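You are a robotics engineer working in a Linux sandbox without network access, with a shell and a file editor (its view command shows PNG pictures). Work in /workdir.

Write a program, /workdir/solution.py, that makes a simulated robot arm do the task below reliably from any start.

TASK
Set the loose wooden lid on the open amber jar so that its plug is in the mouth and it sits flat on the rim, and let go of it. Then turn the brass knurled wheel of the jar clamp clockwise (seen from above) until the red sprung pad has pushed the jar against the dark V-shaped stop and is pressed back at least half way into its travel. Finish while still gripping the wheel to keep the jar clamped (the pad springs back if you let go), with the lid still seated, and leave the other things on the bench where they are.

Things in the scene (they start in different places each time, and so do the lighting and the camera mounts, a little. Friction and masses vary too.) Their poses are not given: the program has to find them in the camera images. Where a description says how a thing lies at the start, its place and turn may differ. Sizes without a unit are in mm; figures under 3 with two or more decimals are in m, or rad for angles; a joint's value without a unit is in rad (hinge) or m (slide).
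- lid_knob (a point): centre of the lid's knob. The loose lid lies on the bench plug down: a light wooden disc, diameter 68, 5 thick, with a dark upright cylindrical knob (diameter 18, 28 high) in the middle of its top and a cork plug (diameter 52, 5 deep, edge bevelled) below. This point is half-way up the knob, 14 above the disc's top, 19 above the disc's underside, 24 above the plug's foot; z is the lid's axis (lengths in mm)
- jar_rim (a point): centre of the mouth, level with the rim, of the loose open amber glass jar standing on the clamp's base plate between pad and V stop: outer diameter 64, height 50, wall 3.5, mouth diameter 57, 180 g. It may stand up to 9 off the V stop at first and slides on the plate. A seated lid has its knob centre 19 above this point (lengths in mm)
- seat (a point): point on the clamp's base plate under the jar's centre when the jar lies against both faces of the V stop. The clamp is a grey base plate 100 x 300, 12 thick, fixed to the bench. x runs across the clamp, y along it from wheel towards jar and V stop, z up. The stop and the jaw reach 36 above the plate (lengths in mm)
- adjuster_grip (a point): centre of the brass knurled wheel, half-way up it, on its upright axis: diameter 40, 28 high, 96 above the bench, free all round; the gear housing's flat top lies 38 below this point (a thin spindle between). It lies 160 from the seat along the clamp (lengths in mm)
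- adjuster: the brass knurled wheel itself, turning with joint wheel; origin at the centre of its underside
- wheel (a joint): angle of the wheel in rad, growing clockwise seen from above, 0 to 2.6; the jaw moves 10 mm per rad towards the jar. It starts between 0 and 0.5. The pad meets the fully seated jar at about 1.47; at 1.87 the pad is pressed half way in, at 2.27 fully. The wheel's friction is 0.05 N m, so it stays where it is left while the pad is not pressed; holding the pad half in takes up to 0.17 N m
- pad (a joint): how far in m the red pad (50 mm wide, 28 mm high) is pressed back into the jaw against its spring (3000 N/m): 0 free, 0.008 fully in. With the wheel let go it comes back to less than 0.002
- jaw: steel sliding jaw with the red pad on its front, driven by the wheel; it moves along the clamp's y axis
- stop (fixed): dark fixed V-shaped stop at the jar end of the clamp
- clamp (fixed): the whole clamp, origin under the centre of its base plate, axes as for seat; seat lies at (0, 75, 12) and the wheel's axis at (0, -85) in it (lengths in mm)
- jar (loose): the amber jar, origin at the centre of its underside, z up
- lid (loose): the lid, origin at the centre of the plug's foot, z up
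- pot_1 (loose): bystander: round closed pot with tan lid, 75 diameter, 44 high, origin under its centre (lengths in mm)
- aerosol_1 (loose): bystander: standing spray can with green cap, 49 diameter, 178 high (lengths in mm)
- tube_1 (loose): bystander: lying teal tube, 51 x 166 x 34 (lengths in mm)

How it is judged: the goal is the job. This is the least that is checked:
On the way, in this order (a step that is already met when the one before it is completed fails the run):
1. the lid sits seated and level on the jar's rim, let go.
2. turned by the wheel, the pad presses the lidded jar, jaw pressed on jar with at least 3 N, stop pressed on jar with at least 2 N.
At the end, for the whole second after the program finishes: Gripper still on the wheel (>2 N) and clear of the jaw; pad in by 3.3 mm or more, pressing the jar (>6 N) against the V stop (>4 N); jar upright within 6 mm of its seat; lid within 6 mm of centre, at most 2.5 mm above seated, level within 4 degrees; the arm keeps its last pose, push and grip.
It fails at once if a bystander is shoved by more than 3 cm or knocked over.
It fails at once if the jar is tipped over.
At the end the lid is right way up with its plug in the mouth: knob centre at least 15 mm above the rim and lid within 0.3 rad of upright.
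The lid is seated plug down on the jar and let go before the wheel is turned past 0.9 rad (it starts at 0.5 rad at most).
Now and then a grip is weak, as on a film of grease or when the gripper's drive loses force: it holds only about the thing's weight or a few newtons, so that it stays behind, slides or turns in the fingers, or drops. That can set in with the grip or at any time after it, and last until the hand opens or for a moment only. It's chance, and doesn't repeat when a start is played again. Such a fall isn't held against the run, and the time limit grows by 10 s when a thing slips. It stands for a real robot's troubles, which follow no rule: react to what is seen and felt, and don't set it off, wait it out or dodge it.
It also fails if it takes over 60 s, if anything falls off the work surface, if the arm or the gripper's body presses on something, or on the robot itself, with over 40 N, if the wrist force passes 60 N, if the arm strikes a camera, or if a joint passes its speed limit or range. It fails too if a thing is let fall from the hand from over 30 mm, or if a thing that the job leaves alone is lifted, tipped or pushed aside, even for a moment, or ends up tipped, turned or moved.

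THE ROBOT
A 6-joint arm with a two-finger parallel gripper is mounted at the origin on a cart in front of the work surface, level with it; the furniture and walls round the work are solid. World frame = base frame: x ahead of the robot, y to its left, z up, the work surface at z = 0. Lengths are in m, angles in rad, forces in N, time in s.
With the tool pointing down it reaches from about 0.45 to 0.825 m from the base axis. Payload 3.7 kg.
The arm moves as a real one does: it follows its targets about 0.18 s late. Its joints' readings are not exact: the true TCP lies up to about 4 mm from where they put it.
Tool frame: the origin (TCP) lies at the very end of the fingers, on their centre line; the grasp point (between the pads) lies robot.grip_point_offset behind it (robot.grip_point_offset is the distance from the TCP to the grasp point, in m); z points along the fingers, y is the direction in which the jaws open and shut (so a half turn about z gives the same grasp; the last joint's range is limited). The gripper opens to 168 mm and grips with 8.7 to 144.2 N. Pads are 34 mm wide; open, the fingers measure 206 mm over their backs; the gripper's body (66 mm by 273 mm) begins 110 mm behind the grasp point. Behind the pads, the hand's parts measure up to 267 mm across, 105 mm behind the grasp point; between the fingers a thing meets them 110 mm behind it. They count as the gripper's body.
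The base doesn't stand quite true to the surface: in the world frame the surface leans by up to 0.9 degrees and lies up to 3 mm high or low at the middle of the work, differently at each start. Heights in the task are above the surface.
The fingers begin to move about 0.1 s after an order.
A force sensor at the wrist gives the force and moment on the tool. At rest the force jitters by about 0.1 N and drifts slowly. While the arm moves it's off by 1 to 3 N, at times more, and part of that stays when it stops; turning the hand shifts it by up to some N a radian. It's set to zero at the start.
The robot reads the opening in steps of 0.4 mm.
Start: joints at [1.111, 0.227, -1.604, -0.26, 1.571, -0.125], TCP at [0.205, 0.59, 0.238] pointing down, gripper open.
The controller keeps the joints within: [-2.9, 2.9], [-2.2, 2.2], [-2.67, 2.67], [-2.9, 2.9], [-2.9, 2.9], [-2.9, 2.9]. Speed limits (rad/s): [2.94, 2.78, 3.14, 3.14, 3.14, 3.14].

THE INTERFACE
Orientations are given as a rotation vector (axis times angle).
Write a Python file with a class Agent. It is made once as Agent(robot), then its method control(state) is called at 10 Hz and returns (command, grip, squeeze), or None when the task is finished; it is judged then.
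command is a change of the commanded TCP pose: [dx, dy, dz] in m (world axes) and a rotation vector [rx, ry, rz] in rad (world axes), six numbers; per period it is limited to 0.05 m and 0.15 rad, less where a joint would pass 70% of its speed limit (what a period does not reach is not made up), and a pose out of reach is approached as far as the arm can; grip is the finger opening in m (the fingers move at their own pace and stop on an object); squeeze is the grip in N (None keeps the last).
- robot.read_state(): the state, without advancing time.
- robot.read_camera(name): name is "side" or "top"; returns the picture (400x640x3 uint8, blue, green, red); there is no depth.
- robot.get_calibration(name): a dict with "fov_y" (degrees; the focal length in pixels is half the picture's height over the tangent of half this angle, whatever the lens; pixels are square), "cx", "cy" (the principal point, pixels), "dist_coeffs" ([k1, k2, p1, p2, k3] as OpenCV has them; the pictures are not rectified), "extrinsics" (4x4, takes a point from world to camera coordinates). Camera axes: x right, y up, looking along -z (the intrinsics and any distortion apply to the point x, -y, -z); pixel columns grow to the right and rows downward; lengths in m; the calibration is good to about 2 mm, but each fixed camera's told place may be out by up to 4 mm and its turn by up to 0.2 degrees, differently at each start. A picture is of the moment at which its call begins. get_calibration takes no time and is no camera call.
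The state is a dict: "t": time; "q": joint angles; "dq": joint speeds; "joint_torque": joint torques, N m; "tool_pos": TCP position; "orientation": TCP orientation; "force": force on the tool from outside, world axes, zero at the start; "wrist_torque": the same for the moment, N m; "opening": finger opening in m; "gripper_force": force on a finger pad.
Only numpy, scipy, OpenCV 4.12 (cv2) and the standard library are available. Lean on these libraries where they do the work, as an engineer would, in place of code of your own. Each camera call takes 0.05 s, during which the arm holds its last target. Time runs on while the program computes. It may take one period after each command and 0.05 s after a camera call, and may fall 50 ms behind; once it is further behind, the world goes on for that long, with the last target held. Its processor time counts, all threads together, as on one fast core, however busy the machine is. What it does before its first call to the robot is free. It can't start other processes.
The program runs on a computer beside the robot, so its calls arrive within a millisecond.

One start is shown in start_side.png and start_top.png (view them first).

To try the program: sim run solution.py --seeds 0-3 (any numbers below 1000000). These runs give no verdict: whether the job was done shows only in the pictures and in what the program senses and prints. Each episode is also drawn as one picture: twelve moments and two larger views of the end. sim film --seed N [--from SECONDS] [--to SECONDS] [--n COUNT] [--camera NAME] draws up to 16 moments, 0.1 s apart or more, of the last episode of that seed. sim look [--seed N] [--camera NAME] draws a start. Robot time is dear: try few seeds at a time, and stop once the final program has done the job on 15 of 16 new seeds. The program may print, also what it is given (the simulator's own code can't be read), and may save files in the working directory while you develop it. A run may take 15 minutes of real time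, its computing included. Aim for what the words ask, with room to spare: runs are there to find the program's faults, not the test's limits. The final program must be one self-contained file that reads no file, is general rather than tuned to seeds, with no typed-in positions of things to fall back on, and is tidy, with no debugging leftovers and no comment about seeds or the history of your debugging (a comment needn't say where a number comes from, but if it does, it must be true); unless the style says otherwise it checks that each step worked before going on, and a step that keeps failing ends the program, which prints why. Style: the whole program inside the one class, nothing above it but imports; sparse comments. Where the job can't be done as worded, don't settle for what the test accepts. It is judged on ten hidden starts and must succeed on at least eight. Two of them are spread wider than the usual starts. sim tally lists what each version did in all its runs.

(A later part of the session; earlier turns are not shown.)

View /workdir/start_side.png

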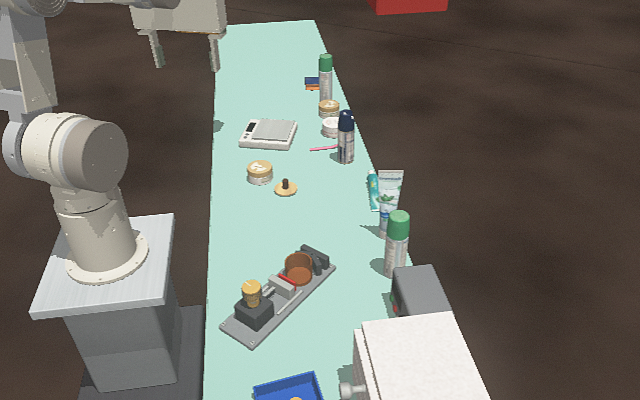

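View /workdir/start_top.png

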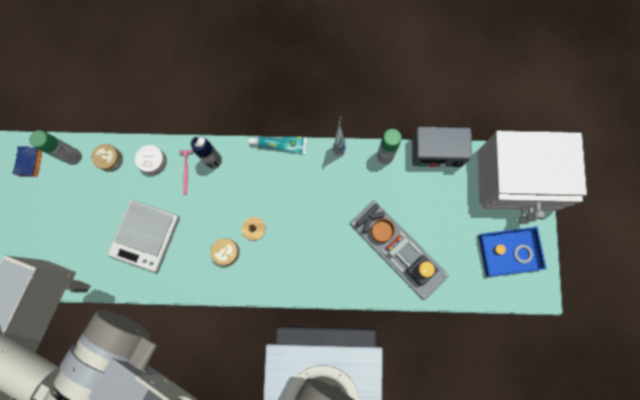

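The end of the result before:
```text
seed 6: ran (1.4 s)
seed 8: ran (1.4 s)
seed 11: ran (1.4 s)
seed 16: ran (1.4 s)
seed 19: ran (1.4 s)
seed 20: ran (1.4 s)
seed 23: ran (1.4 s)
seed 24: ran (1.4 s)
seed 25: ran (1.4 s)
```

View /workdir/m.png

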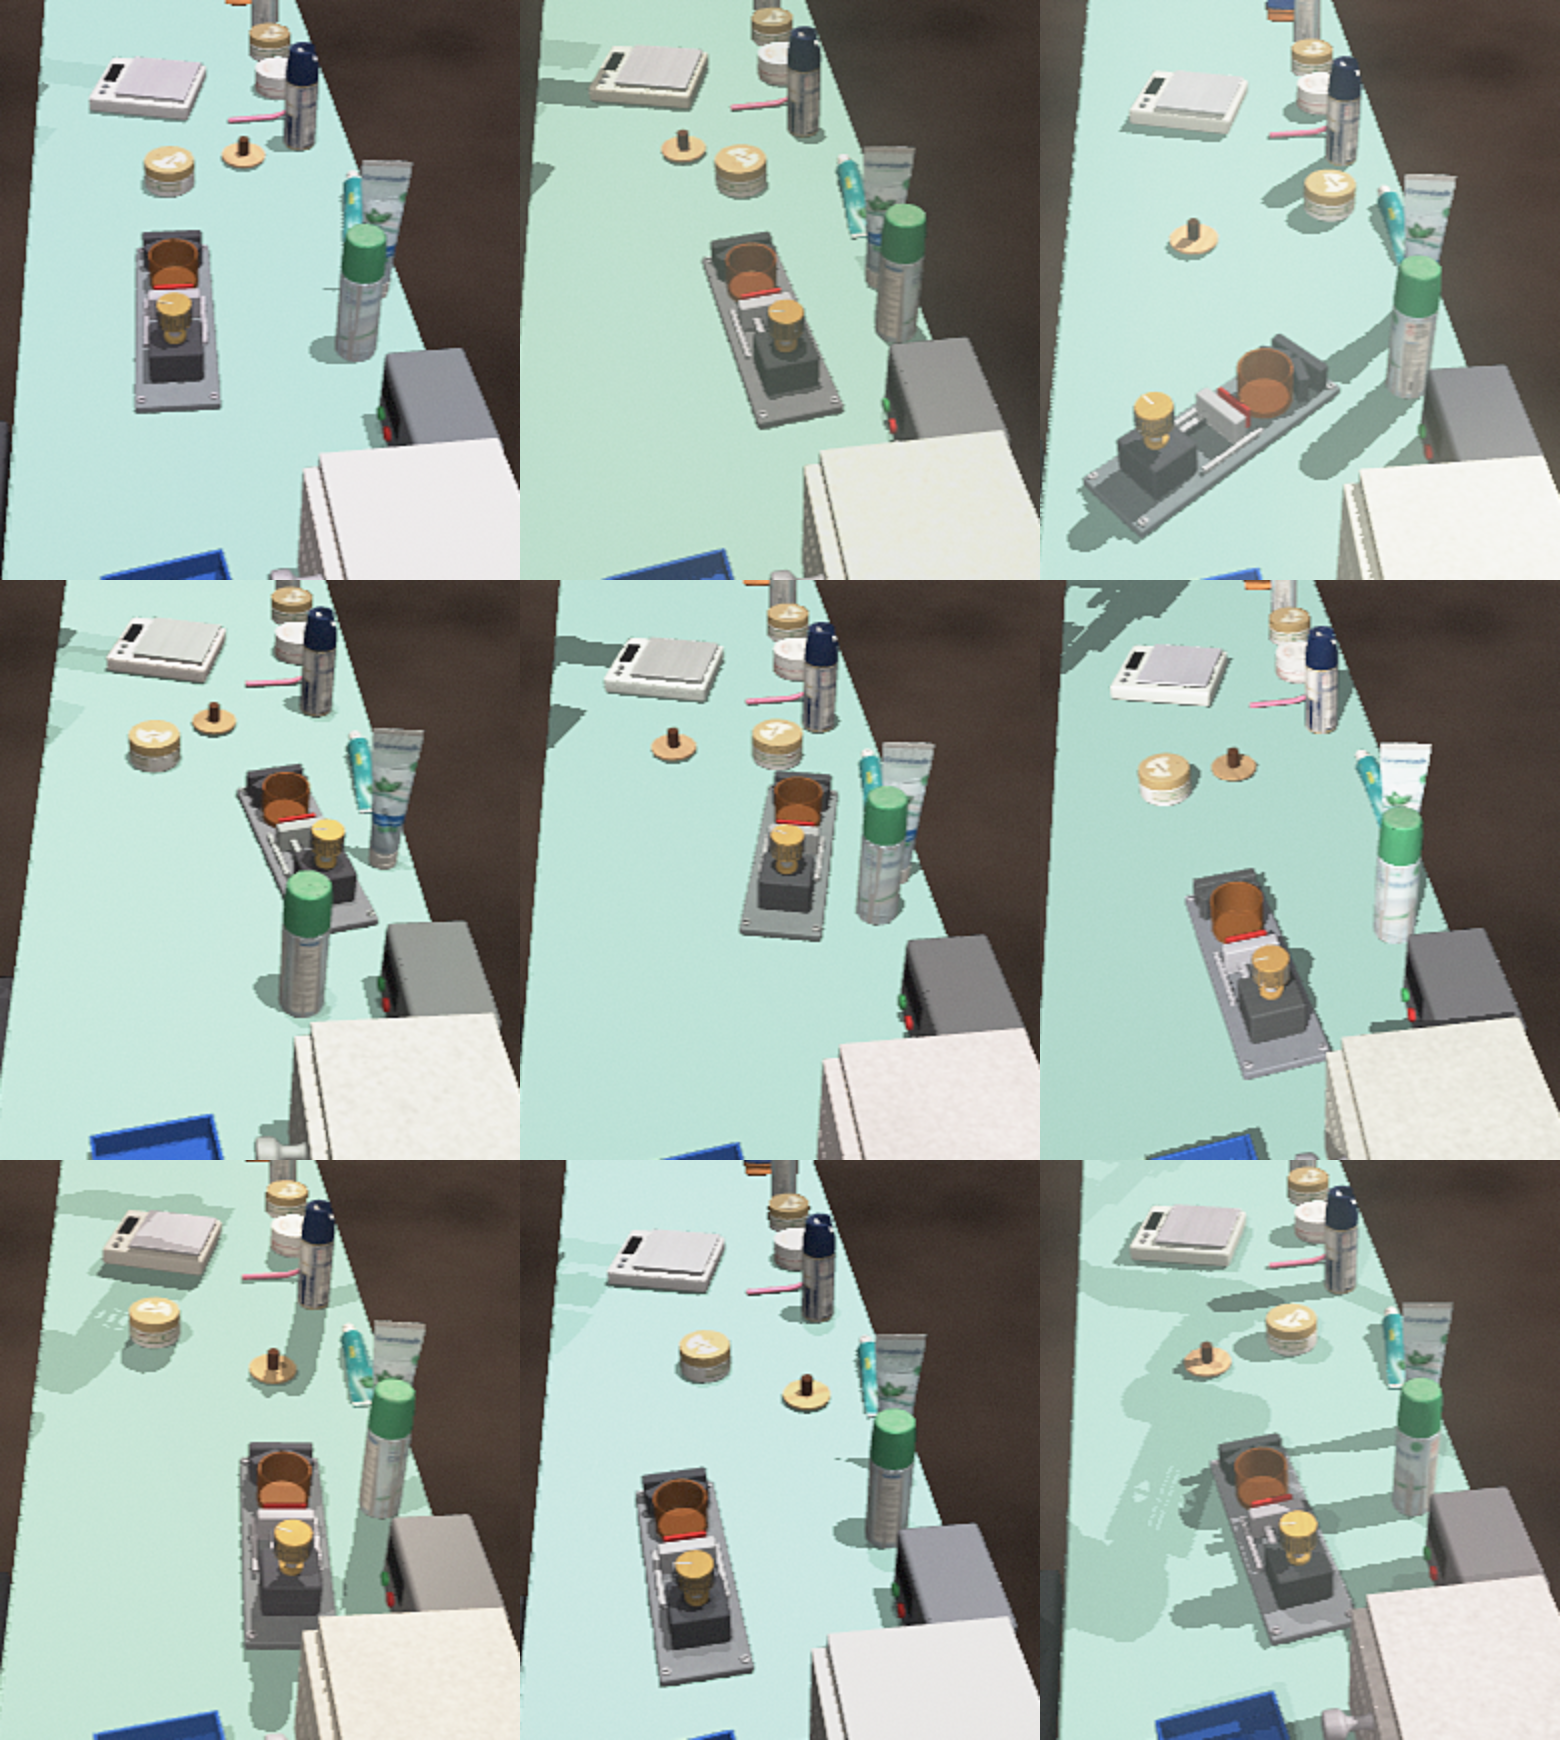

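```bash
cd /workdir; cat > tri.py <<'E'
import cv2,numpy as np,pickle
d=pickle.load(open('d/s0.pkl','rb'))
def ray(n,u,v):
    c=d['cal'][n];f=200/np.tan(np.radians(c['fov_y']/2));T=np.linalg.inv(c['extrinsics'])
    r=T[:3,:3]@[(u-c['cx'])/f,-(v-c['cy'])/f,-1];return T[:3,3],r/np.linalg.norm(r)
def tri(s,t):
    (a,u),(b,v)=ray('side',*s),ray('top',*t)
    k=np.linalg.lstsq(np.c_[u,-v],b-a,rcond=None)[0];return np.round(a+k[0]*u,3),np.round(b+k[1]*v,3)
print('oven far-left-front',tri((366,314),(499,131)),tri((366,314),(500,175)), tri((455,308),(499,131)))
print('aerosol',tri((389,197),(378,144)))
print('blue',tri((349,109),(206,149)))
print('tube',tri((393,166),(345,123)))
print('greybox',tri((396,262),(421,157)))
cv2.imwrite('m.png',np.vstack([cv2.resize(d['im']['side'][0][200:400,320:560],None,fx=4,fy=4),cv2.resize(d['im']['top'][0][100:260,380:620],None,fx=4,fy=4),cv2.resize(d['im']['side'][0][0:100,60:300],None,fx=4,fy=4)]))
E
python3 tri.py
```

View /workdir/m.png

```text
oven far-left-front (array([ 0.559, -0.441,  0.165]), array([ 0.704, -0.425,  0.211])) (array([ 0.56 , -0.436,  0.159]), array([ 0.599, -0.434,  0.168])) (array([ 0.721, -0.444,  0.157]), array([ 0.723, -0.445,  0.158]))
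aerosol (array([ 0.679, -0.118,  0.177]), array([ 0.682, -0.118,  0.178]))
blue (array([0.669, 0.333, 0.179]), array([0.67 , 0.332, 0.179]))
tube (array([ 0.709, -0.03 ,  0.202]), array([ 0.728, -0.031,  0.209]))
greybox (array([ 0.668, -0.245,  0.095]), array([ 0.67 , -0.245,  0.096]))
```

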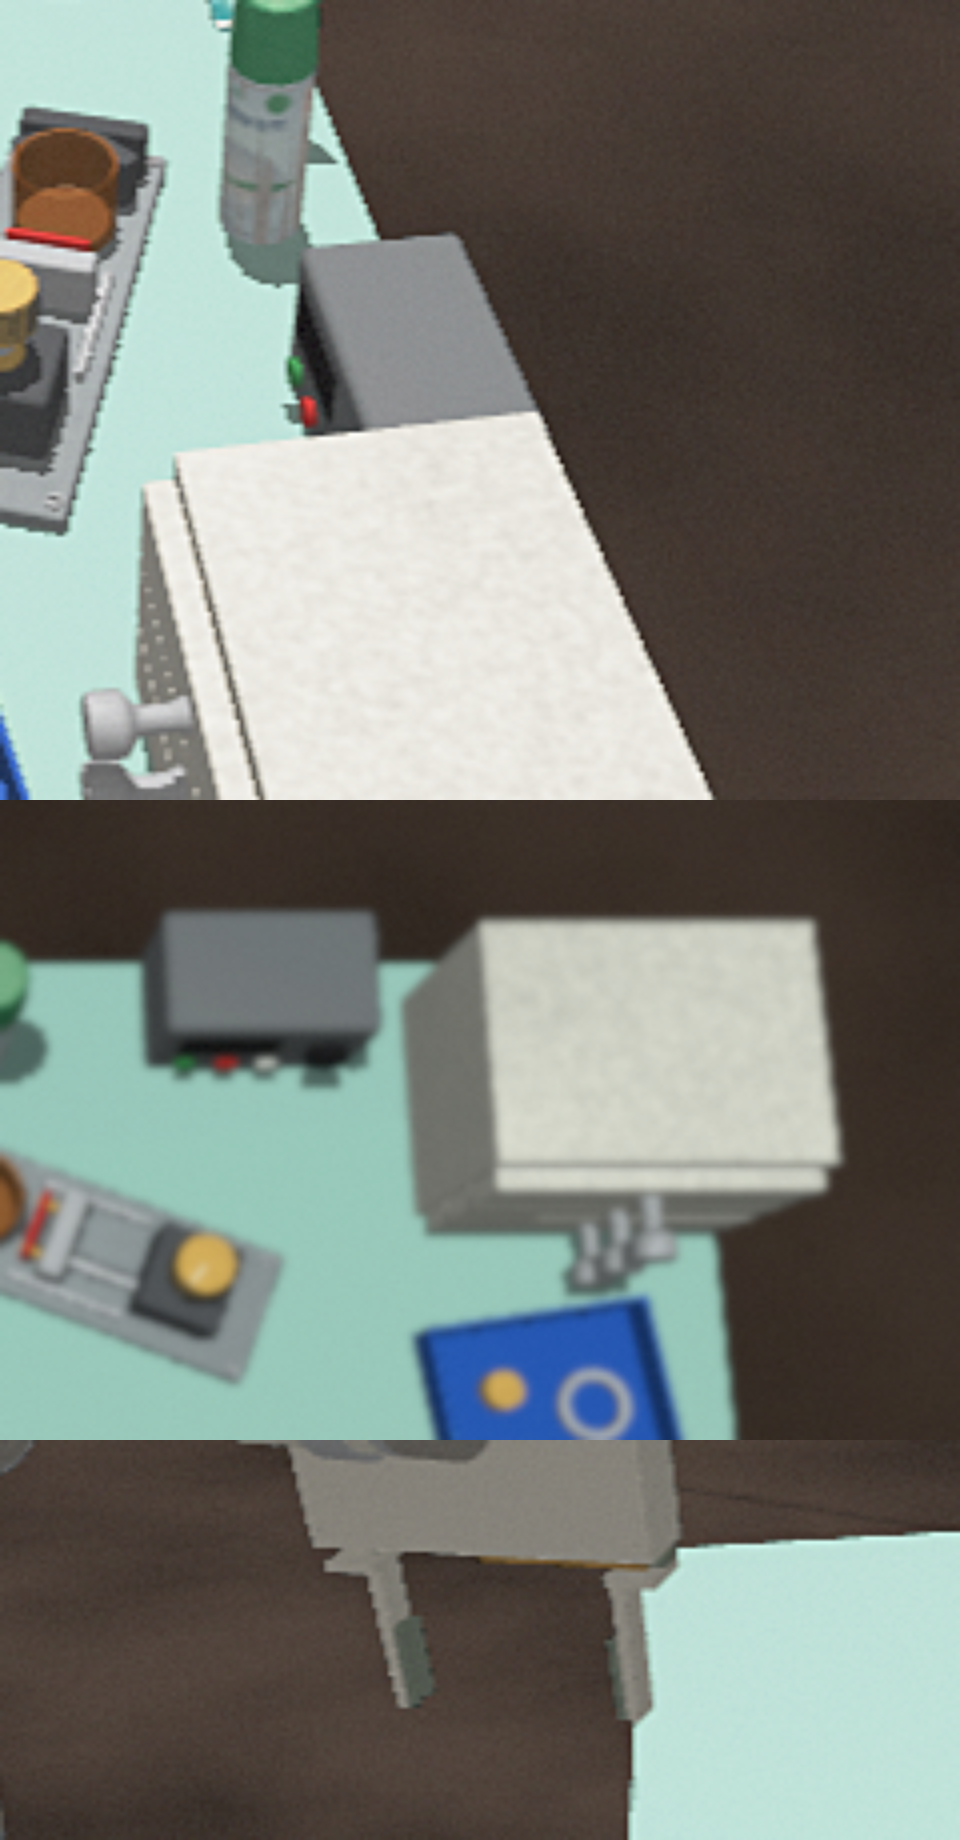

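```bash
cd /workdir; cat > vis.py <<'E'
import cv2, numpy as np
from scipy import ndimage, optimize
from scipy.spatial.transform import Rotation

class V:
    CELL = 0.002
    ORIGIN = np.array([0.2, -0.6])
    GRID = (350, 620)
    LID = ((0.034, 0.0), (0.034, -0.003))
    JAR = ((0.032, 0.0), (0.032, -0.048))
    WHEEL = ((0.020, 0.0), (0.020, -0.028))
    def __init__(self, cal):
        self.cams = {}
        for name, c in cal.items():
            f = 200 / np.tan(np.radians(c["fov_y"]) / 2)
            pose = np.diag([1.0, -1, -1]) @ np.asarray(c["extrinsics"])[:3]
            self.cams[name] = dict(K=np.array([[f, 0, c["cx"]], [0, f, c["cy"]], [0, 0, 1]]),
                dist=np.asarray(c["dist_coeffs"], float), pose=pose, rvec=cv2.Rodrigues(pose[:, :3])[0],
                eye=-pose[:, :3].T @ pose[:, 3])
    def project(self, name, points):
        c = self.cams[name]
        return cv2.projectPoints(np.reshape(points, (-1, 3)), c["rvec"], c["pose"][:, 3].copy(), c["K"], c["dist"])[0][:, 0]
    def plan_view(self, name, image, z):
        c = self.cams[name]
        plane = np.array([[0, self.CELL, self.ORIGIN[0]], [self.CELL, 0, self.ORIGIN[1]], [0, 0, z], [0, 0, 1]])
        maps = cv2.initUndistortRectifyMap(c["K"], c["dist"], None, np.linalg.inv(c["pose"] @ plane), self.GRID[::-1], cv2.CV_32FC1)
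        return cv2.remap(image, *maps, cv2.INTER_LINEAR)
    @staticmethod
    def warmth(im):
        b, g, r = cv2.split(im)
        return np.minimum(r - b, 2.5 * (g - b))
    def ring_mean(self, plan, inner, outer):
        n = int(outer / self.CELL)
        r = np.hypot(*np.mgrid[-n:n + 1, -n:n + 1]) * self.CELL
        k = ((r >= inner) & (r <= outer)).astype(np.float32)
        return cv2.filter2D(plan, -1, k / k.sum())
    def warm_mask(self, name):
        im = self.pics[name]
        return np.clip((self.warmth(im) / (im[..., 2] + 30) - 0.12) / 0.12, 0, 1)
    def disc_score(self, z, radius, hole=0.0):
        s = {}
        for name in self.cams:
            plan = self.plan_view(name, self.warm_mask(name), z)
            s[name] = self.ring_mean(plan, hole, radius - 0.003) - self.ring_mean(plan, radius + 0.003, radius + 0.009)
        return 0.65 * s["top"] + 0.35 * s["side"]
    def knob_contrast(self, z):
        red = self.plan_view("top", self.pics["top"][..., 2].copy(), z + 0.014)
        return 1 - self.ring_mean(red, 0, 0.007) / (self.ring_mean(red, 0.016, 0.028) + 1)
    def peak(self, score, z):
        i = np.unravel_index(score.argmax(), score.shape)
        return score[i], np.append(self.ORIGIN + self.CELL * np.array(i), z)
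    def find_lid(self, heights):
        return max((self.peak(self.disc_score(z, 0.034, 0.014) * np.clip(self.knob_contrast(z) / 0.35, 0, 1), z) for z in heights), key=lambda p: p[0])
    def find_clamp(self):
        jar = self.disc_score(0.062, 0.032)
        b, g, r = cv2.split(self.plan_view("top", self.pics["top"], 0.062))
        jar *= np.clip((self.ring_mean((r - g) / (r + 20), 0, 0.026) - 0.12) / 0.12, 0, 1) * np.clip(2 - self.knob_contrast(0.062) / 0.15, 0, 1)
        sj, jar = self.peak(jar, 0.062)
        cells = self.ORIGIN + self.CELL * np.moveaxis(np.indices(self.GRID), 0, -1)
        gap = np.linalg.norm(cells - jar[:2], axis=-1)
        sw, wheel = self.peak(self.disc_score(0.110, 0.020) * (abs(gap - 0.156) < 0.02), 0.110)
        return sj, jar, sw, wheel
    def outline(self, name, shape, centre, n=64):
        a = np.linspace(0, 2 * np.pi, 90, endpoint=False)
        model = np.vstack([np.c_[r * np.cos(a), r * np.sin(a), np.full_like(a, h)] for r, h in shape])
        uv = self.project(name, model + centre)
        hull = cv2.convexHull(uv.astype(np.float32), returnPoints=False)[:, 0]
        hull = np.append(hull, hull[0])
        arc = np.append(0, np.cumsum(np.linalg.norm(np.diff(uv[hull], axis=0), axis=1)))
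        at = np.linspace(0, arc[-1], n, endpoint=False)
        model = np.column_stack([np.interp(at, arc, c) for c in model[hull].T])
        uv = self.project(name, model + centre)
        t = np.roll(uv, -1, 0) - np.roll(uv, 1, 0)
        return model, uv, t[:, ::-1] * [1, -1] / np.linalg.norm(t, axis=1, keepdims=True)
    def edges(self, name, shape, centre, reach):
        model, uv, normal = self.outline(name, shape, centre)
        s = np.arange(-reach - 2, reach + 2.01, 0.1)
        at = uv[:, None] + s[:, None] * normal[:, None]
        prof = ndimage.map_coordinates(self.warmth(self.pics[name]), [at[..., 1], at[..., 0]], order=1)
        fall = -ndimage.gaussian_filter1d(prof, 6, axis=1, order=1)
        k = fall[:, 20:-20].argmax(1) + 20
        rows = np.arange(len(k))
        inside, outside = prof[rows, k - 18], prof[rows, k + 18]
        ok = (inside - outside > 20) & (outside < 0.4 * inside) & (inside > 20) & (k > 20) & (k < len(s) - 21)
        if name == "side" and shape is not self.LID:
            ok &= normal[:, 1] < 0.3
        return model[ok], at[rows, k][ok], normal[ok]
    def fit(self, shape, guess, names=("top", "side"), slack=(0.02, 0.02, 0.02)):
        centre = np.array(guess, float)
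        for reach in (4, 2.5, 1.5):
            found = {n: self.edges(n, shape, centre, reach) for n in names}
            found = {n: e for n, e in found.items() if len(e[0]) >= 10}
            def misfit(p):
                return np.concatenate([((self.project(n, m + p) - uv) * nr).sum(1) for n, (m, uv, nr) in found.items()] + [0.3*(p - guess) / slack])
            centre = optimize.least_squares(misfit, centre, loss="soft_l1", f_scale=0.3, x_scale=0.001).x
        self.found = found
        r = misfit(centre)[:-3]
        return centre, {n: len(e[0]) for n, e in found.items()}, r.mean(), r.std()

if __name__ == '__main__':
    import pickle, time
    np.set_printoptions(precision=1, suppress=True, linewidth=200)
    rows=[]
    for s in (0,1,6,8,11,16,19,20,23,24,25):
        d=pickle.load(open(f'd/s{s}.pkl','rb'))
        v=V(d['cal']); v.pics={n:d['im'][n][0].astype(np.float32) for n in d['im']}
        t=time.time()
        sl,lid=v.find_lid([0.01]); sj,jar,sw,wh=v.find_clamp()
        print(s,'scores %.2f %.2f %.2f'%(sl,sj,sw),'t',time.time()-t)
        tiles=[]
        for nm,sh,g in (('lid',v.LID,lid),('jar',v.JAR,jar),('wh',v.WHEEL,wh)):
            a=v.fit(sh,g,('top',),(0.05,0.05,1e-5)); b=v.fit(sh,g,('side',),(0.05,0.05,1e-5))
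            c,n,m,sd=v.fit(sh,g)
            print('  ',nm,c*1000,'dz %.1f'%((c-g)[2]*1000),n,'side-top',(b[0]-a[0])[:2]*1000,'top %.2f %.2f side %.2f %.2f'%(a[2:]+b[2:]))
            for cam in ('top','side'):
                u=v.project(cam,c)[0].astype(int)-[20,16]
                im=cv2.resize(d['im'][cam][0][u[1]:u[1]+40,u[0]:u[0]+40],None,fx=7,fy=7,interpolation=cv2.INTER_NEAREST)
                for p in v.outline(cam,sh,c)[1]: cv2.circle(im,tuple(((p-u+.5)*7).astype(int).tolist()),1,(255,0,0),-1)
                for p in v.found[cam][1]: cv2.circle(im,tuple(((p-u+.5)*7).astype(int).tolist()),1,(0,255,0),-1)
                tiles.append(im)
        rows.append(np.hstack(tiles))
    cv2.imwrite('m.png',np.vstack([rows[i] for i in (0,3,4,7,8,10)]))
E
python3 vis.py
```

View /workdir/m.png

```text
0 scores 0.92 0.87 0.88 t 0.36776041984558105
   lid [607.5 166.4  14.5] dz 4.5 {'top': 64, 'side': 57} side-top [-5.3  5.9] top 0.10 0.09 side 0.02 0.12
   jar [ 560.7 -116.    64.9] dz 2.9 {'top': 55, 'side': 32} side-top [-6.3  3.6] top 0.40 0.20 side 0.26 0.36
   wh [ 501.6 -263.2  110.6] dz 0.6 {'top': 50, 'side': 30} side-top [-4.7  2. ] top 0.50 0.39 side 0.19 0.37
1 scores 0.84 0.79 0.77 t 0.3323686122894287
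   lid [459.8 370.1   2.1] dz -7.9 {'top': 64, 'side': 59} side-top [ 5.5 -9.2] top 0.21 0.09 side 0.04 0.15
   jar [516.   -3.4  55. ] dz -7.0 {'top': 64, 'side': 44} side-top [ 3.7 -8.1] top 0.37 0.25 side 0.20 0.33
   wh [ 514.2 -157.5  104.3] dz -5.7 {'top': 64, 'side': 30} side-top [ 3.9 -7.7] top 0.42 0.27 side 0.19 0.36
6 scores 0.92 0.75 0.88 t 0.287001371383667
   lid [577.7 304.   15. ] dz 5.0 {'top': 64, 'side': 59} side-top [4.1 7.2] top 0.14 0.06 side 0.02 0.13
   jar [452.9   0.8  67.8] dz 5.8 {'top': 64, 'side': 45} side-top [0.7 8.2] top 0.34 0.17 side 0.19 0.33
   wh [ 445.2 -153.7  116.7] dz 6.7 {'top': 64, 'side': 33} side-top [1.  8.6] top 0.29 0.23 side 0.23 0.42
8 scores 0.84 0.76 0.83 t 0.32372069358825684
   lid [480.7 303.9   4.3] dz -5.7 {'top': 64, 'side': 58} side-top [ 2.2 -6.9] top 0.19 0.07 side 0.16 0.11
   jar [544.1 -38.4  57.6] dz -4.4 {'top': 64, 'side': 35} side-top [-0.6 -5.6] top 0.39 0.28 side 0.18 0.36
   wh [ 564.5 -193.2  105.4] dz -4.6 {'top': 61, 'side': 30} side-top [ 0.8 -5.8] top 0.56 0.49 side 0.15 0.34
11 scores 0.90 0.77 0.83 t 0.26050901412963867
   lid [424.1 135.8   9.2] dz -0.8 {'top': 64, 'side': 49} side-top [ 6.  -0.1] top 0.12 0.10 side 0.04 0.11
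   jar [ 495.6 -190.2   64.5] dz 2.5 {'top': 51, 'side': 34} side-top [5.7 2.5] top 0.50 0.22 side 0.20 0.36
   wh [ 369.3 -286.1  111.2] dz 1.2 {'top': 60, 'side': 17} side-top [5.9 1.1] top 0.44 0.36 side 0.30 0.45
16 scores 0.95 0.81 0.84 t 0.33068418502807617
   lid [506.6 301.    9.2] dz -0.8 {'top': 64, 'side': 59} side-top [ 2.4 -0.1] top 0.23 0.07 side 0.23 0.13
   jar [591.9  57.   62.8] dz 0.8 {'top': 64, 'side': 43} side-top [-0.2  1.3] top 0.44 0.24 side 0.28 0.39
   wh [623.1 -98.  112.1] dz 2.1 {'top': 64, 'side': 38} side-top [-0.7  2.9] top 0.41 0.37 side 0.24 0.38
19 scores 0.90 0.84 0.79 t 0.29941463470458984
   lid [442.8 297.6   7. ] dz -3.0 {'top': 64, 'side': 59} side-top [-1.8 -4.3] top 0.22 0.06 side 0.01 0.14
   jar [602.4  92.9  59.5] dz -2.5 {'top': 64, 'side': 43} side-top [-4.4 -4.5] top 0.49 0.29 side 0.23 0.40
   wh [564.1 -61.5 105. ] dz -5.0 {'top': 55, 'side': 35} side-top [-3.8 -6.7] top 0.46 0.34 side 0.26 0.39
20 scores 0.89 0.85 0.92 t 0.2585146427154541
   lid [519.4 236.7   4. ] dz -6.0 {'top': 64, 'side': 58} side-top [ 1.9 -7.3] top 0.10 0.15 side 0.12 0.12
   jar [ 489.  -122.6   62.6] dz 0.6 {'top': 64, 'side': 43} side-top [-0.4  1.2] top 0.37 0.23 side 0.20 0.26
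   wh [ 511.  -276.4  114.2] dz 4.2 {'top': 64, 'side': 33} side-top [1.7 2.7] top 0.39 0.60 side 0.10 0.28
23 scores 0.94 0.77 0.82 t 0.2812685966491699
   lid [585.4 154.3  14.3] dz 4.3 {'top': 64, 'side': 58} side-top [-4.8  5.3] top 0.13 0.10 side 0.06 0.14
   jar [ 566.9 -121.2   67.9] dz 5.9 {'top': 61, 'side': 39} side-top [-5.3  7.6] top 0.37 0.24 side 0.18 0.36
   wh [ 555.  -275.3  115.9] dz 5.9 {'top': 50, 'side': 34} side-top [-4.3  9.2] top 0.53 0.40 side 0.17 0.42
24 scores 0.80 0.77 0.71 t 0.3546311855316162
   lid [620.4 132.6  -0.4] dz -10.4 {'top': 64, 'side': 59} side-top [  1.9 -12.6] top 0.15 0.07 side 0.07 0.15
   jar [ 430.9 -121.1   49.1] dz -12.9 {'top': 64, 'side': 43} side-top [  1.3 -16. ] top 0.38 0.19 side 0.26 0.44
   wh [ 440.7 -278.9   94.8] dz -15.2 {'top': 56, 'side': 33} side-top [  2.2 -18.5] top 0.60 0.60 side 0.25 0.48
25 scores 0.87 0.76 0.86 t 0.33447885513305664
   lid [440.5 159.5  17.3] dz 7.3 {'top': 64, 'side': 53} side-top [4.8 9.6] top 0.03 0.11 side 0.01 0.16
   jar [ 489.9 -131.7   70.4] dz 8.4 {'top': 58, 'side': 43} side-top [ 1.6 10.9] top 0.34 0.26 side 0.13 0.31
   wh [ 514.3 -284.2  120.3] dz 10.3 {'top': 52, 'side': 31} side-top [2.8 8.1] top 0.44 0.59 side 0.02 0.25
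```

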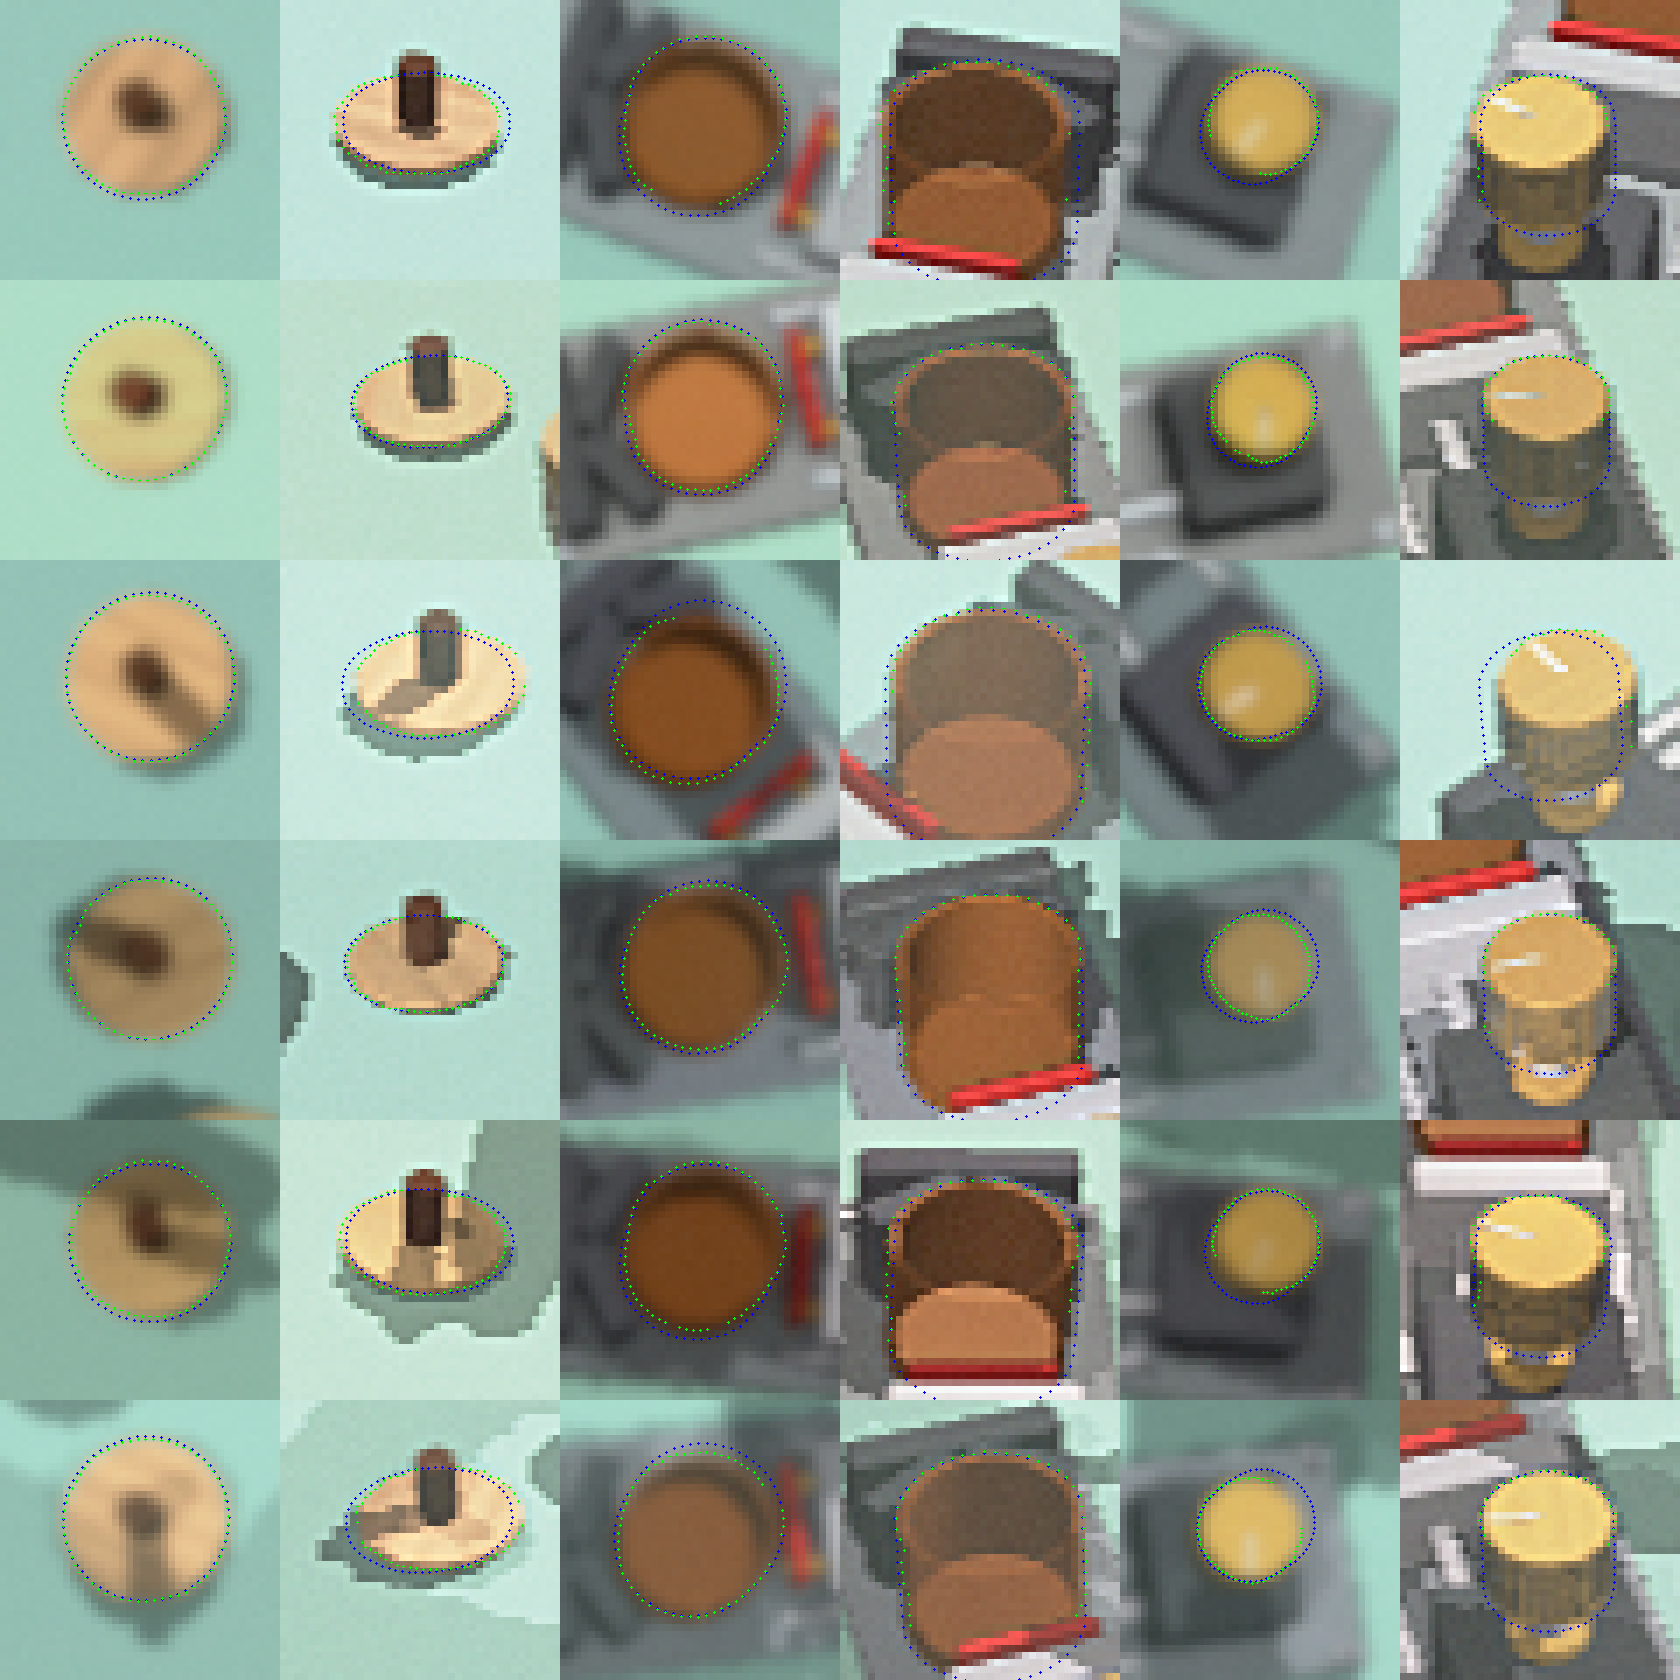

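```bash
cd /workdir; cat > hull.py <<'E'
from vis import *
import pickle
def clutter(v,name,on_bench):
    im=cv2.GaussianBlur(v.pics[name],(3,3),0.6)+8
    tint=im[...,[0,2]]/im[...,1:2]
    a=np.linspace(0,6.28,60)
    u=v.project(name,on_bench+0.2*np.c_[np.cos(a),np.sin(a),0*a]).astype(int).clip(0,[639,399])
    ref=np.median(tint[u[:,1],u[:,0]],0)
    bench=(np.linalg.norm(tint-ref,axis=-1)<0.06).astype(np.uint8)
    big=max(cv2.findContours(cv2.morphologyEx(bench,cv2.MORPH_OPEN,np.ones((5,5))),cv2.RETR_EXTERNAL,cv2.CHAIN_APPROX_SIMPLE)[0],key=cv2.contourArea)
    inside=cv2.fillConvexPoly(np.zeros_like(bench),cv2.convexHull(big),1)>0
    floor=(im[...,1]<85)&(tint[...,1]>tint[...,0]+0.1)
    m=(~np.where(inside,bench>0,floor)).astype(np.uint8)
    return cv2.morphologyEx(m,cv2.MORPH_CLOSE,np.ones((5,5))),ref
rows=[]
for s in (0,1,6,8,11,16,19,20,23,24,25):
    d=pickle.load(open(f'd/s{s}.pkl','rb'))
    v=V(d['cal']); v.pics={n:d['im'][n][0].astype(np.float32) for n in d['im']}
    sl,lid=v.find_lid([0.01]); sj,jar,sw,wh=v.find_clamp()
    m={n:clutter(v,n,(lid+jar)/2*[1,1,0]) for n in v.cams}
    print(s,[x[1] for x in m.values()])
    H=np.zeros(v.GRID)
    for z in np.arange(0.02,0.24,0.02):
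        o=v.plan_view('top',m['top'][0],z)&v.plan_view('side',m['side'][0],z)
        sup=cv2.dilate((H>z-0.03).astype(np.uint8),np.ones((5,5)))
        H[(o&sup)>0]=z
    Hc=cv2.applyColorMap((H/0.22*255).astype(np.uint8),cv2.COLORMAP_JET)
    for p in (lid,jar,wh): cv2.circle(Hc,tuple(((p[:2]-v.ORIGIN)/v.CELL)[::-1].astype(int).tolist()),70,(255,255,255))
    f=lambda n:np.where(m[n][0][...,None]>0,d['im'][n][0],255).astype(np.uint8)[:350]
    rows.append(np.hstack([f('side')[:,200:480],f('top')[:,60:],Hc[::-1,::-1]]))
cv2.imwrite('m.png',np.vstack([rows[i] for i in (0,4,5,7,8,10)]))
E
python3 hull.py
```

View /workdir/m.png

```text
0 [array([0.9601729, 0.8565147], dtype=float32), array([0.930086  , 0.77093107], dtype=float32)]
1 [array([0.93413043, 0.8526435 ], dtype=float32), array([0.9024993 , 0.78191704], dtype=float32)]
6 [array([0.97335577, 0.851954  ], dtype=float32), array([0.9755447, 0.7855692], dtype=float32)]
8 [array([0.9254787 , 0.86156505], dtype=float32), array([0.9080768, 0.798247 ], dtype=float32)]
11 [array([0.95937   , 0.87311196], dtype=float32), array([0.9396753, 0.774644 ], dtype=float32)]
16 [array([0.955068  , 0.87182266], dtype=float32), array([0.9340535, 0.7687398], dtype=float32)]
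19 [array([0.9546672 , 0.84648335], dtype=float32), array([0.93680215, 0.7719983 ], dtype=float32)]
20 [array([0.94693303, 0.83335704], dtype=float32), array([0.9344057, 0.7720206], dtype=float32)]
23 [array([0.9371551, 0.878133 ], dtype=float32), array([0.9062402, 0.7842212], dtype=float32)]
24 [array([0.97893834, 0.8834019 ], dtype=float32), array([1.0024033, 0.8506272], dtype=float32)]
25 [array([0.9526462, 0.8679945], dtype=float32), array([0.933057, 0.778303], dtype=float32)]
```

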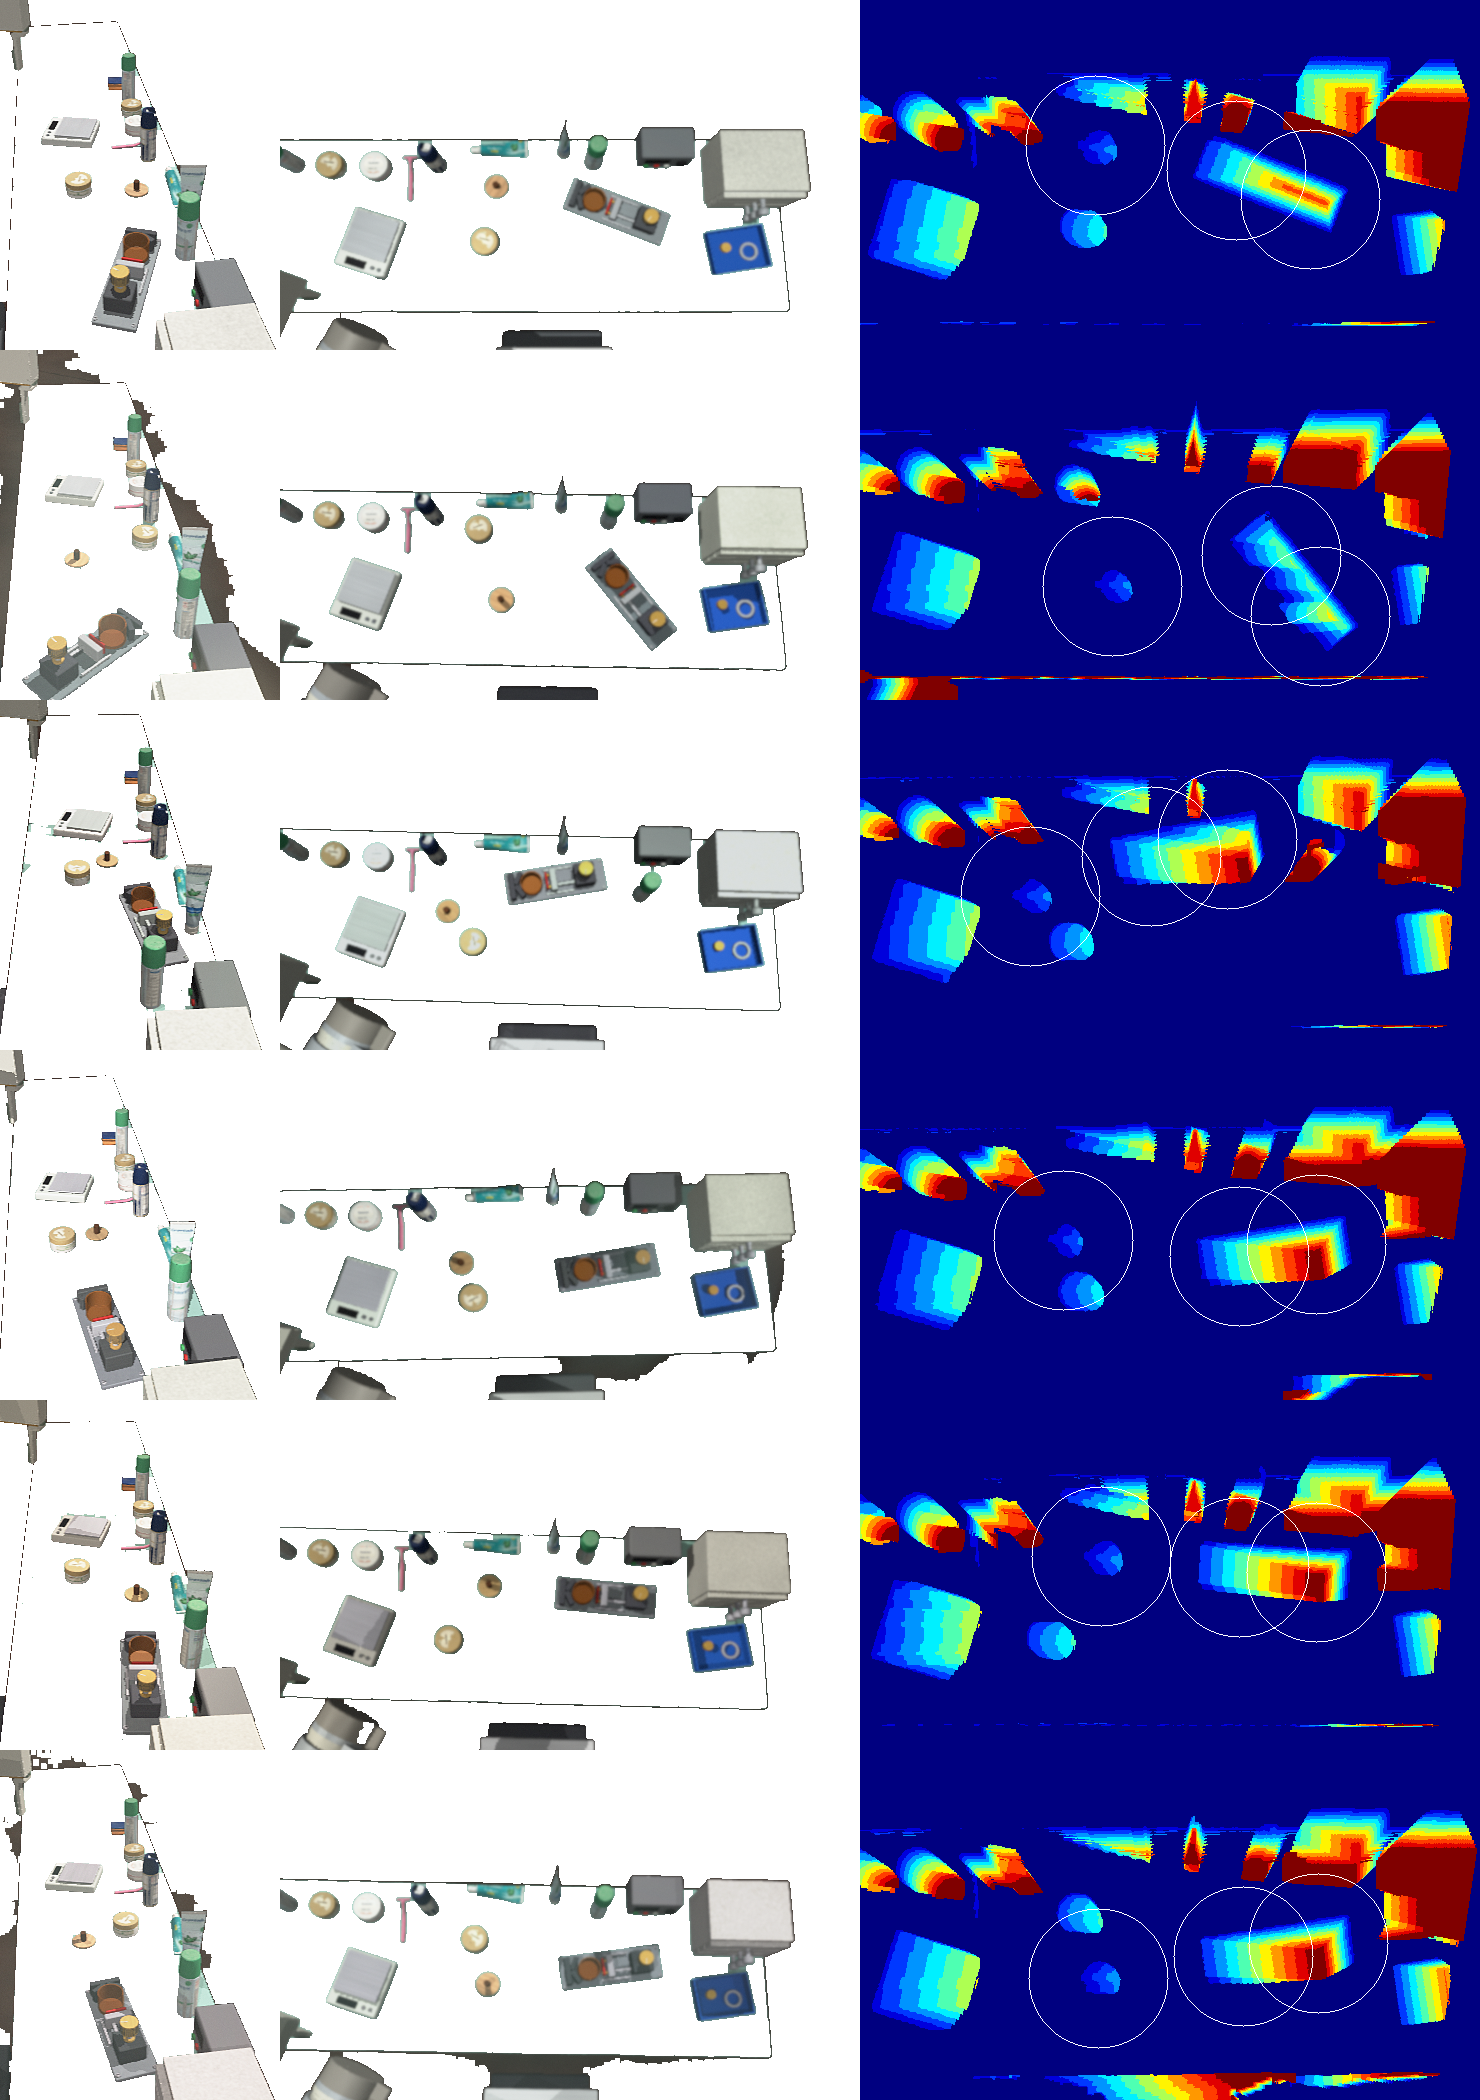

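```bash
cd /workdir; sed -n '1,/^if __name__/p' vis.py | sed '$d' > exp1.py; cat >> exp1.py <<'E'
import pickle
class Agent:
    def __init__(s, robot):
        s.r=robot; s.g=s.run(); s.grip=0.05; s.sq=30; s.log=[]; s.ims={}; s.tag=''
    def control(s, st):
        s.st=st
        try: c=next(s.g)
        except StopIteration:
            pickle.dump((s.log,s.ims,s.cal),open('/workdir/d/exp1.pkl','wb')); return None
        s.log.append((s.tag,st,s.cmd.copy()))
        return c,s.grip,s.sq
    def rot(s,yaw): return Rotation.from_euler('z',yaw)*Rotation.from_euler('x',np.pi)
    def step(s,p,yaw):
        d=np.r_[p-s.cmd[:3],(s.rot(yaw)*s.R.inv()).as_rotvec()]; s.cmd=np.r_[p,yaw]; s.R=s.rot(yaw); return d
    def wait(s,n):
        for _ in range(n): yield np.zeros(6)
    def move(s,p,yaw=None,v=0.25,w=0.9,settle=4):
        a=s.cmd.copy(); b=np.r_[p,a[3] if yaw is None else yaw]
        n=int(max(np.linalg.norm((b-a)[:3])/v*15,abs(b-a)[3]/w*15,3))+1
        for i in range(1,n+1):
            t=i/n; c=a+(b-a)*t*t*(3-2*t); yield s.step(c[:3],c[3])
        yield from s.wait(settle)
    def snap(s,k): s.ims[k]=({n:s.r.read_camera(n) for n in('side','top')},s.st)
    def touch(s,maxd):
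        f0=s.st['force'][2]; z0=s.cmd[2]
        while s.st['force'][2]-f0<3 and z0-s.cmd[2]<maxd: yield s.step(s.cmd[:3]-[0,0,0.0006],s.cmd[3])
        yield from s.wait(5)
    def run(s):
        s.cal={n:s.r.get_calibration(n) for n in('side','top')}
        s.R=Rotation.from_rotvec(s.st['orientation']); m=s.R.as_matrix(); s.cmd=np.r_[s.st['tool_pos'],np.arctan2(m[1,0],m[0,0])]
        v=V(s.cal); s.snap('start'); v.pics={n:i.astype(np.float32) for n,i in s.ims['start'][0].items()}
        _,lid=v.find_lid([0.01]); _,jar,_,wh=v.find_clamp()
        lid=v.fit(v.LID,lid,slack=(.02,.02,.0005))[0]; jar=v.fit(v.JAR,jar,slack=(.02,.02,.0005))[0]; wh=v.fit(v.WHEEL[:1],wh,slack=(.02,.02,.0005))[0]
        print(lid,jar,wh)
        s.tag='go'; yield from s.move([*lid[:2],0.238],0.0,settle=0)
        yield from s.move(lid+[0,0,0.012]); s.snap('open')
        s.tag='close'; s.grip=0.0; yield from s.wait(8); s.snap('closed')
        s.tag='carry'; yield from s.move(lid+[0,0,0.1],settle=0)
        yield from s.move(jar+[0,0.018,0.045]); s.snap('y0')
        for y in (0.5,1.0,1.57):
            yield from s.move(s.cmd[:3],y); s.snap('y%.1f'%y)
        yield from s.move(jar+[0,0.018,0.032],0.0)
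        s.tag='touch'; yield from s.touch(0.022); s.snap('touch')
        yield from s.move(s.cmd[:3]+[0,0,0.004],settle=0)
        yield from s.move(s.cmd[:3]+[0,-0.018,0])
        s.tag='seat'; yield from s.touch(0.012); s.snap('seat')
        s.tag='open'; s.grip=0.07; yield from s.wait(6)
        yield from s.move([*s.cmd[:2],0.15],settle=0)
        s.tag='towheel'; yield from s.move([*wh[:2],0.15],0.6); s.snap('above')
        yield from s.move(wh-[0,0,0.017])
        s.tag='wclose'; s.sq=10; s.grip=0; yield from s.wait(8)
        def comply(dyaw):
            f=s.st['force']-f0
            return s.step(s.cmd[:3]+np.clip(f*0.00003,-.001,.001),s.cmd[3]+dyaw)
        f0=s.log[-9][1]['force']
        s.tag='centre'
        for i in range(10): yield comply(0)
        s.sq=50
        for i in range(5): yield comply(0)
        s.tag='turn'
        for i in range(40):
            yield comply(-0.05)
            if i>20 and abs(s.st['wrist_torque'][2])>0.27: break
        s.tag='hold'
        yield from s.wait(12); s.snap('end')
E
sim run exp1.py --seeds 6
```

```text
seed 6: stopped at 27.95 s: the force at the wrist passed 60 N (27.95 s, 0.11 s of it while the program computed)
  peaks (forces smoothed over 0.04 s; joint_speed as a share of its limit): {'wrist_N': 62.33, 'joint_speed': 0.39}
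  printed:
    [0.5777542  0.30411224 0.01476652] [0.45292899 0.0008881  0.06767555] [ 0.44390849 -0.15235106  0.11528085]
seed 6 drawn, picture: /workdir/pics/film_12_6.png
1 run
```

View /workdir/pics/film_12_6.png

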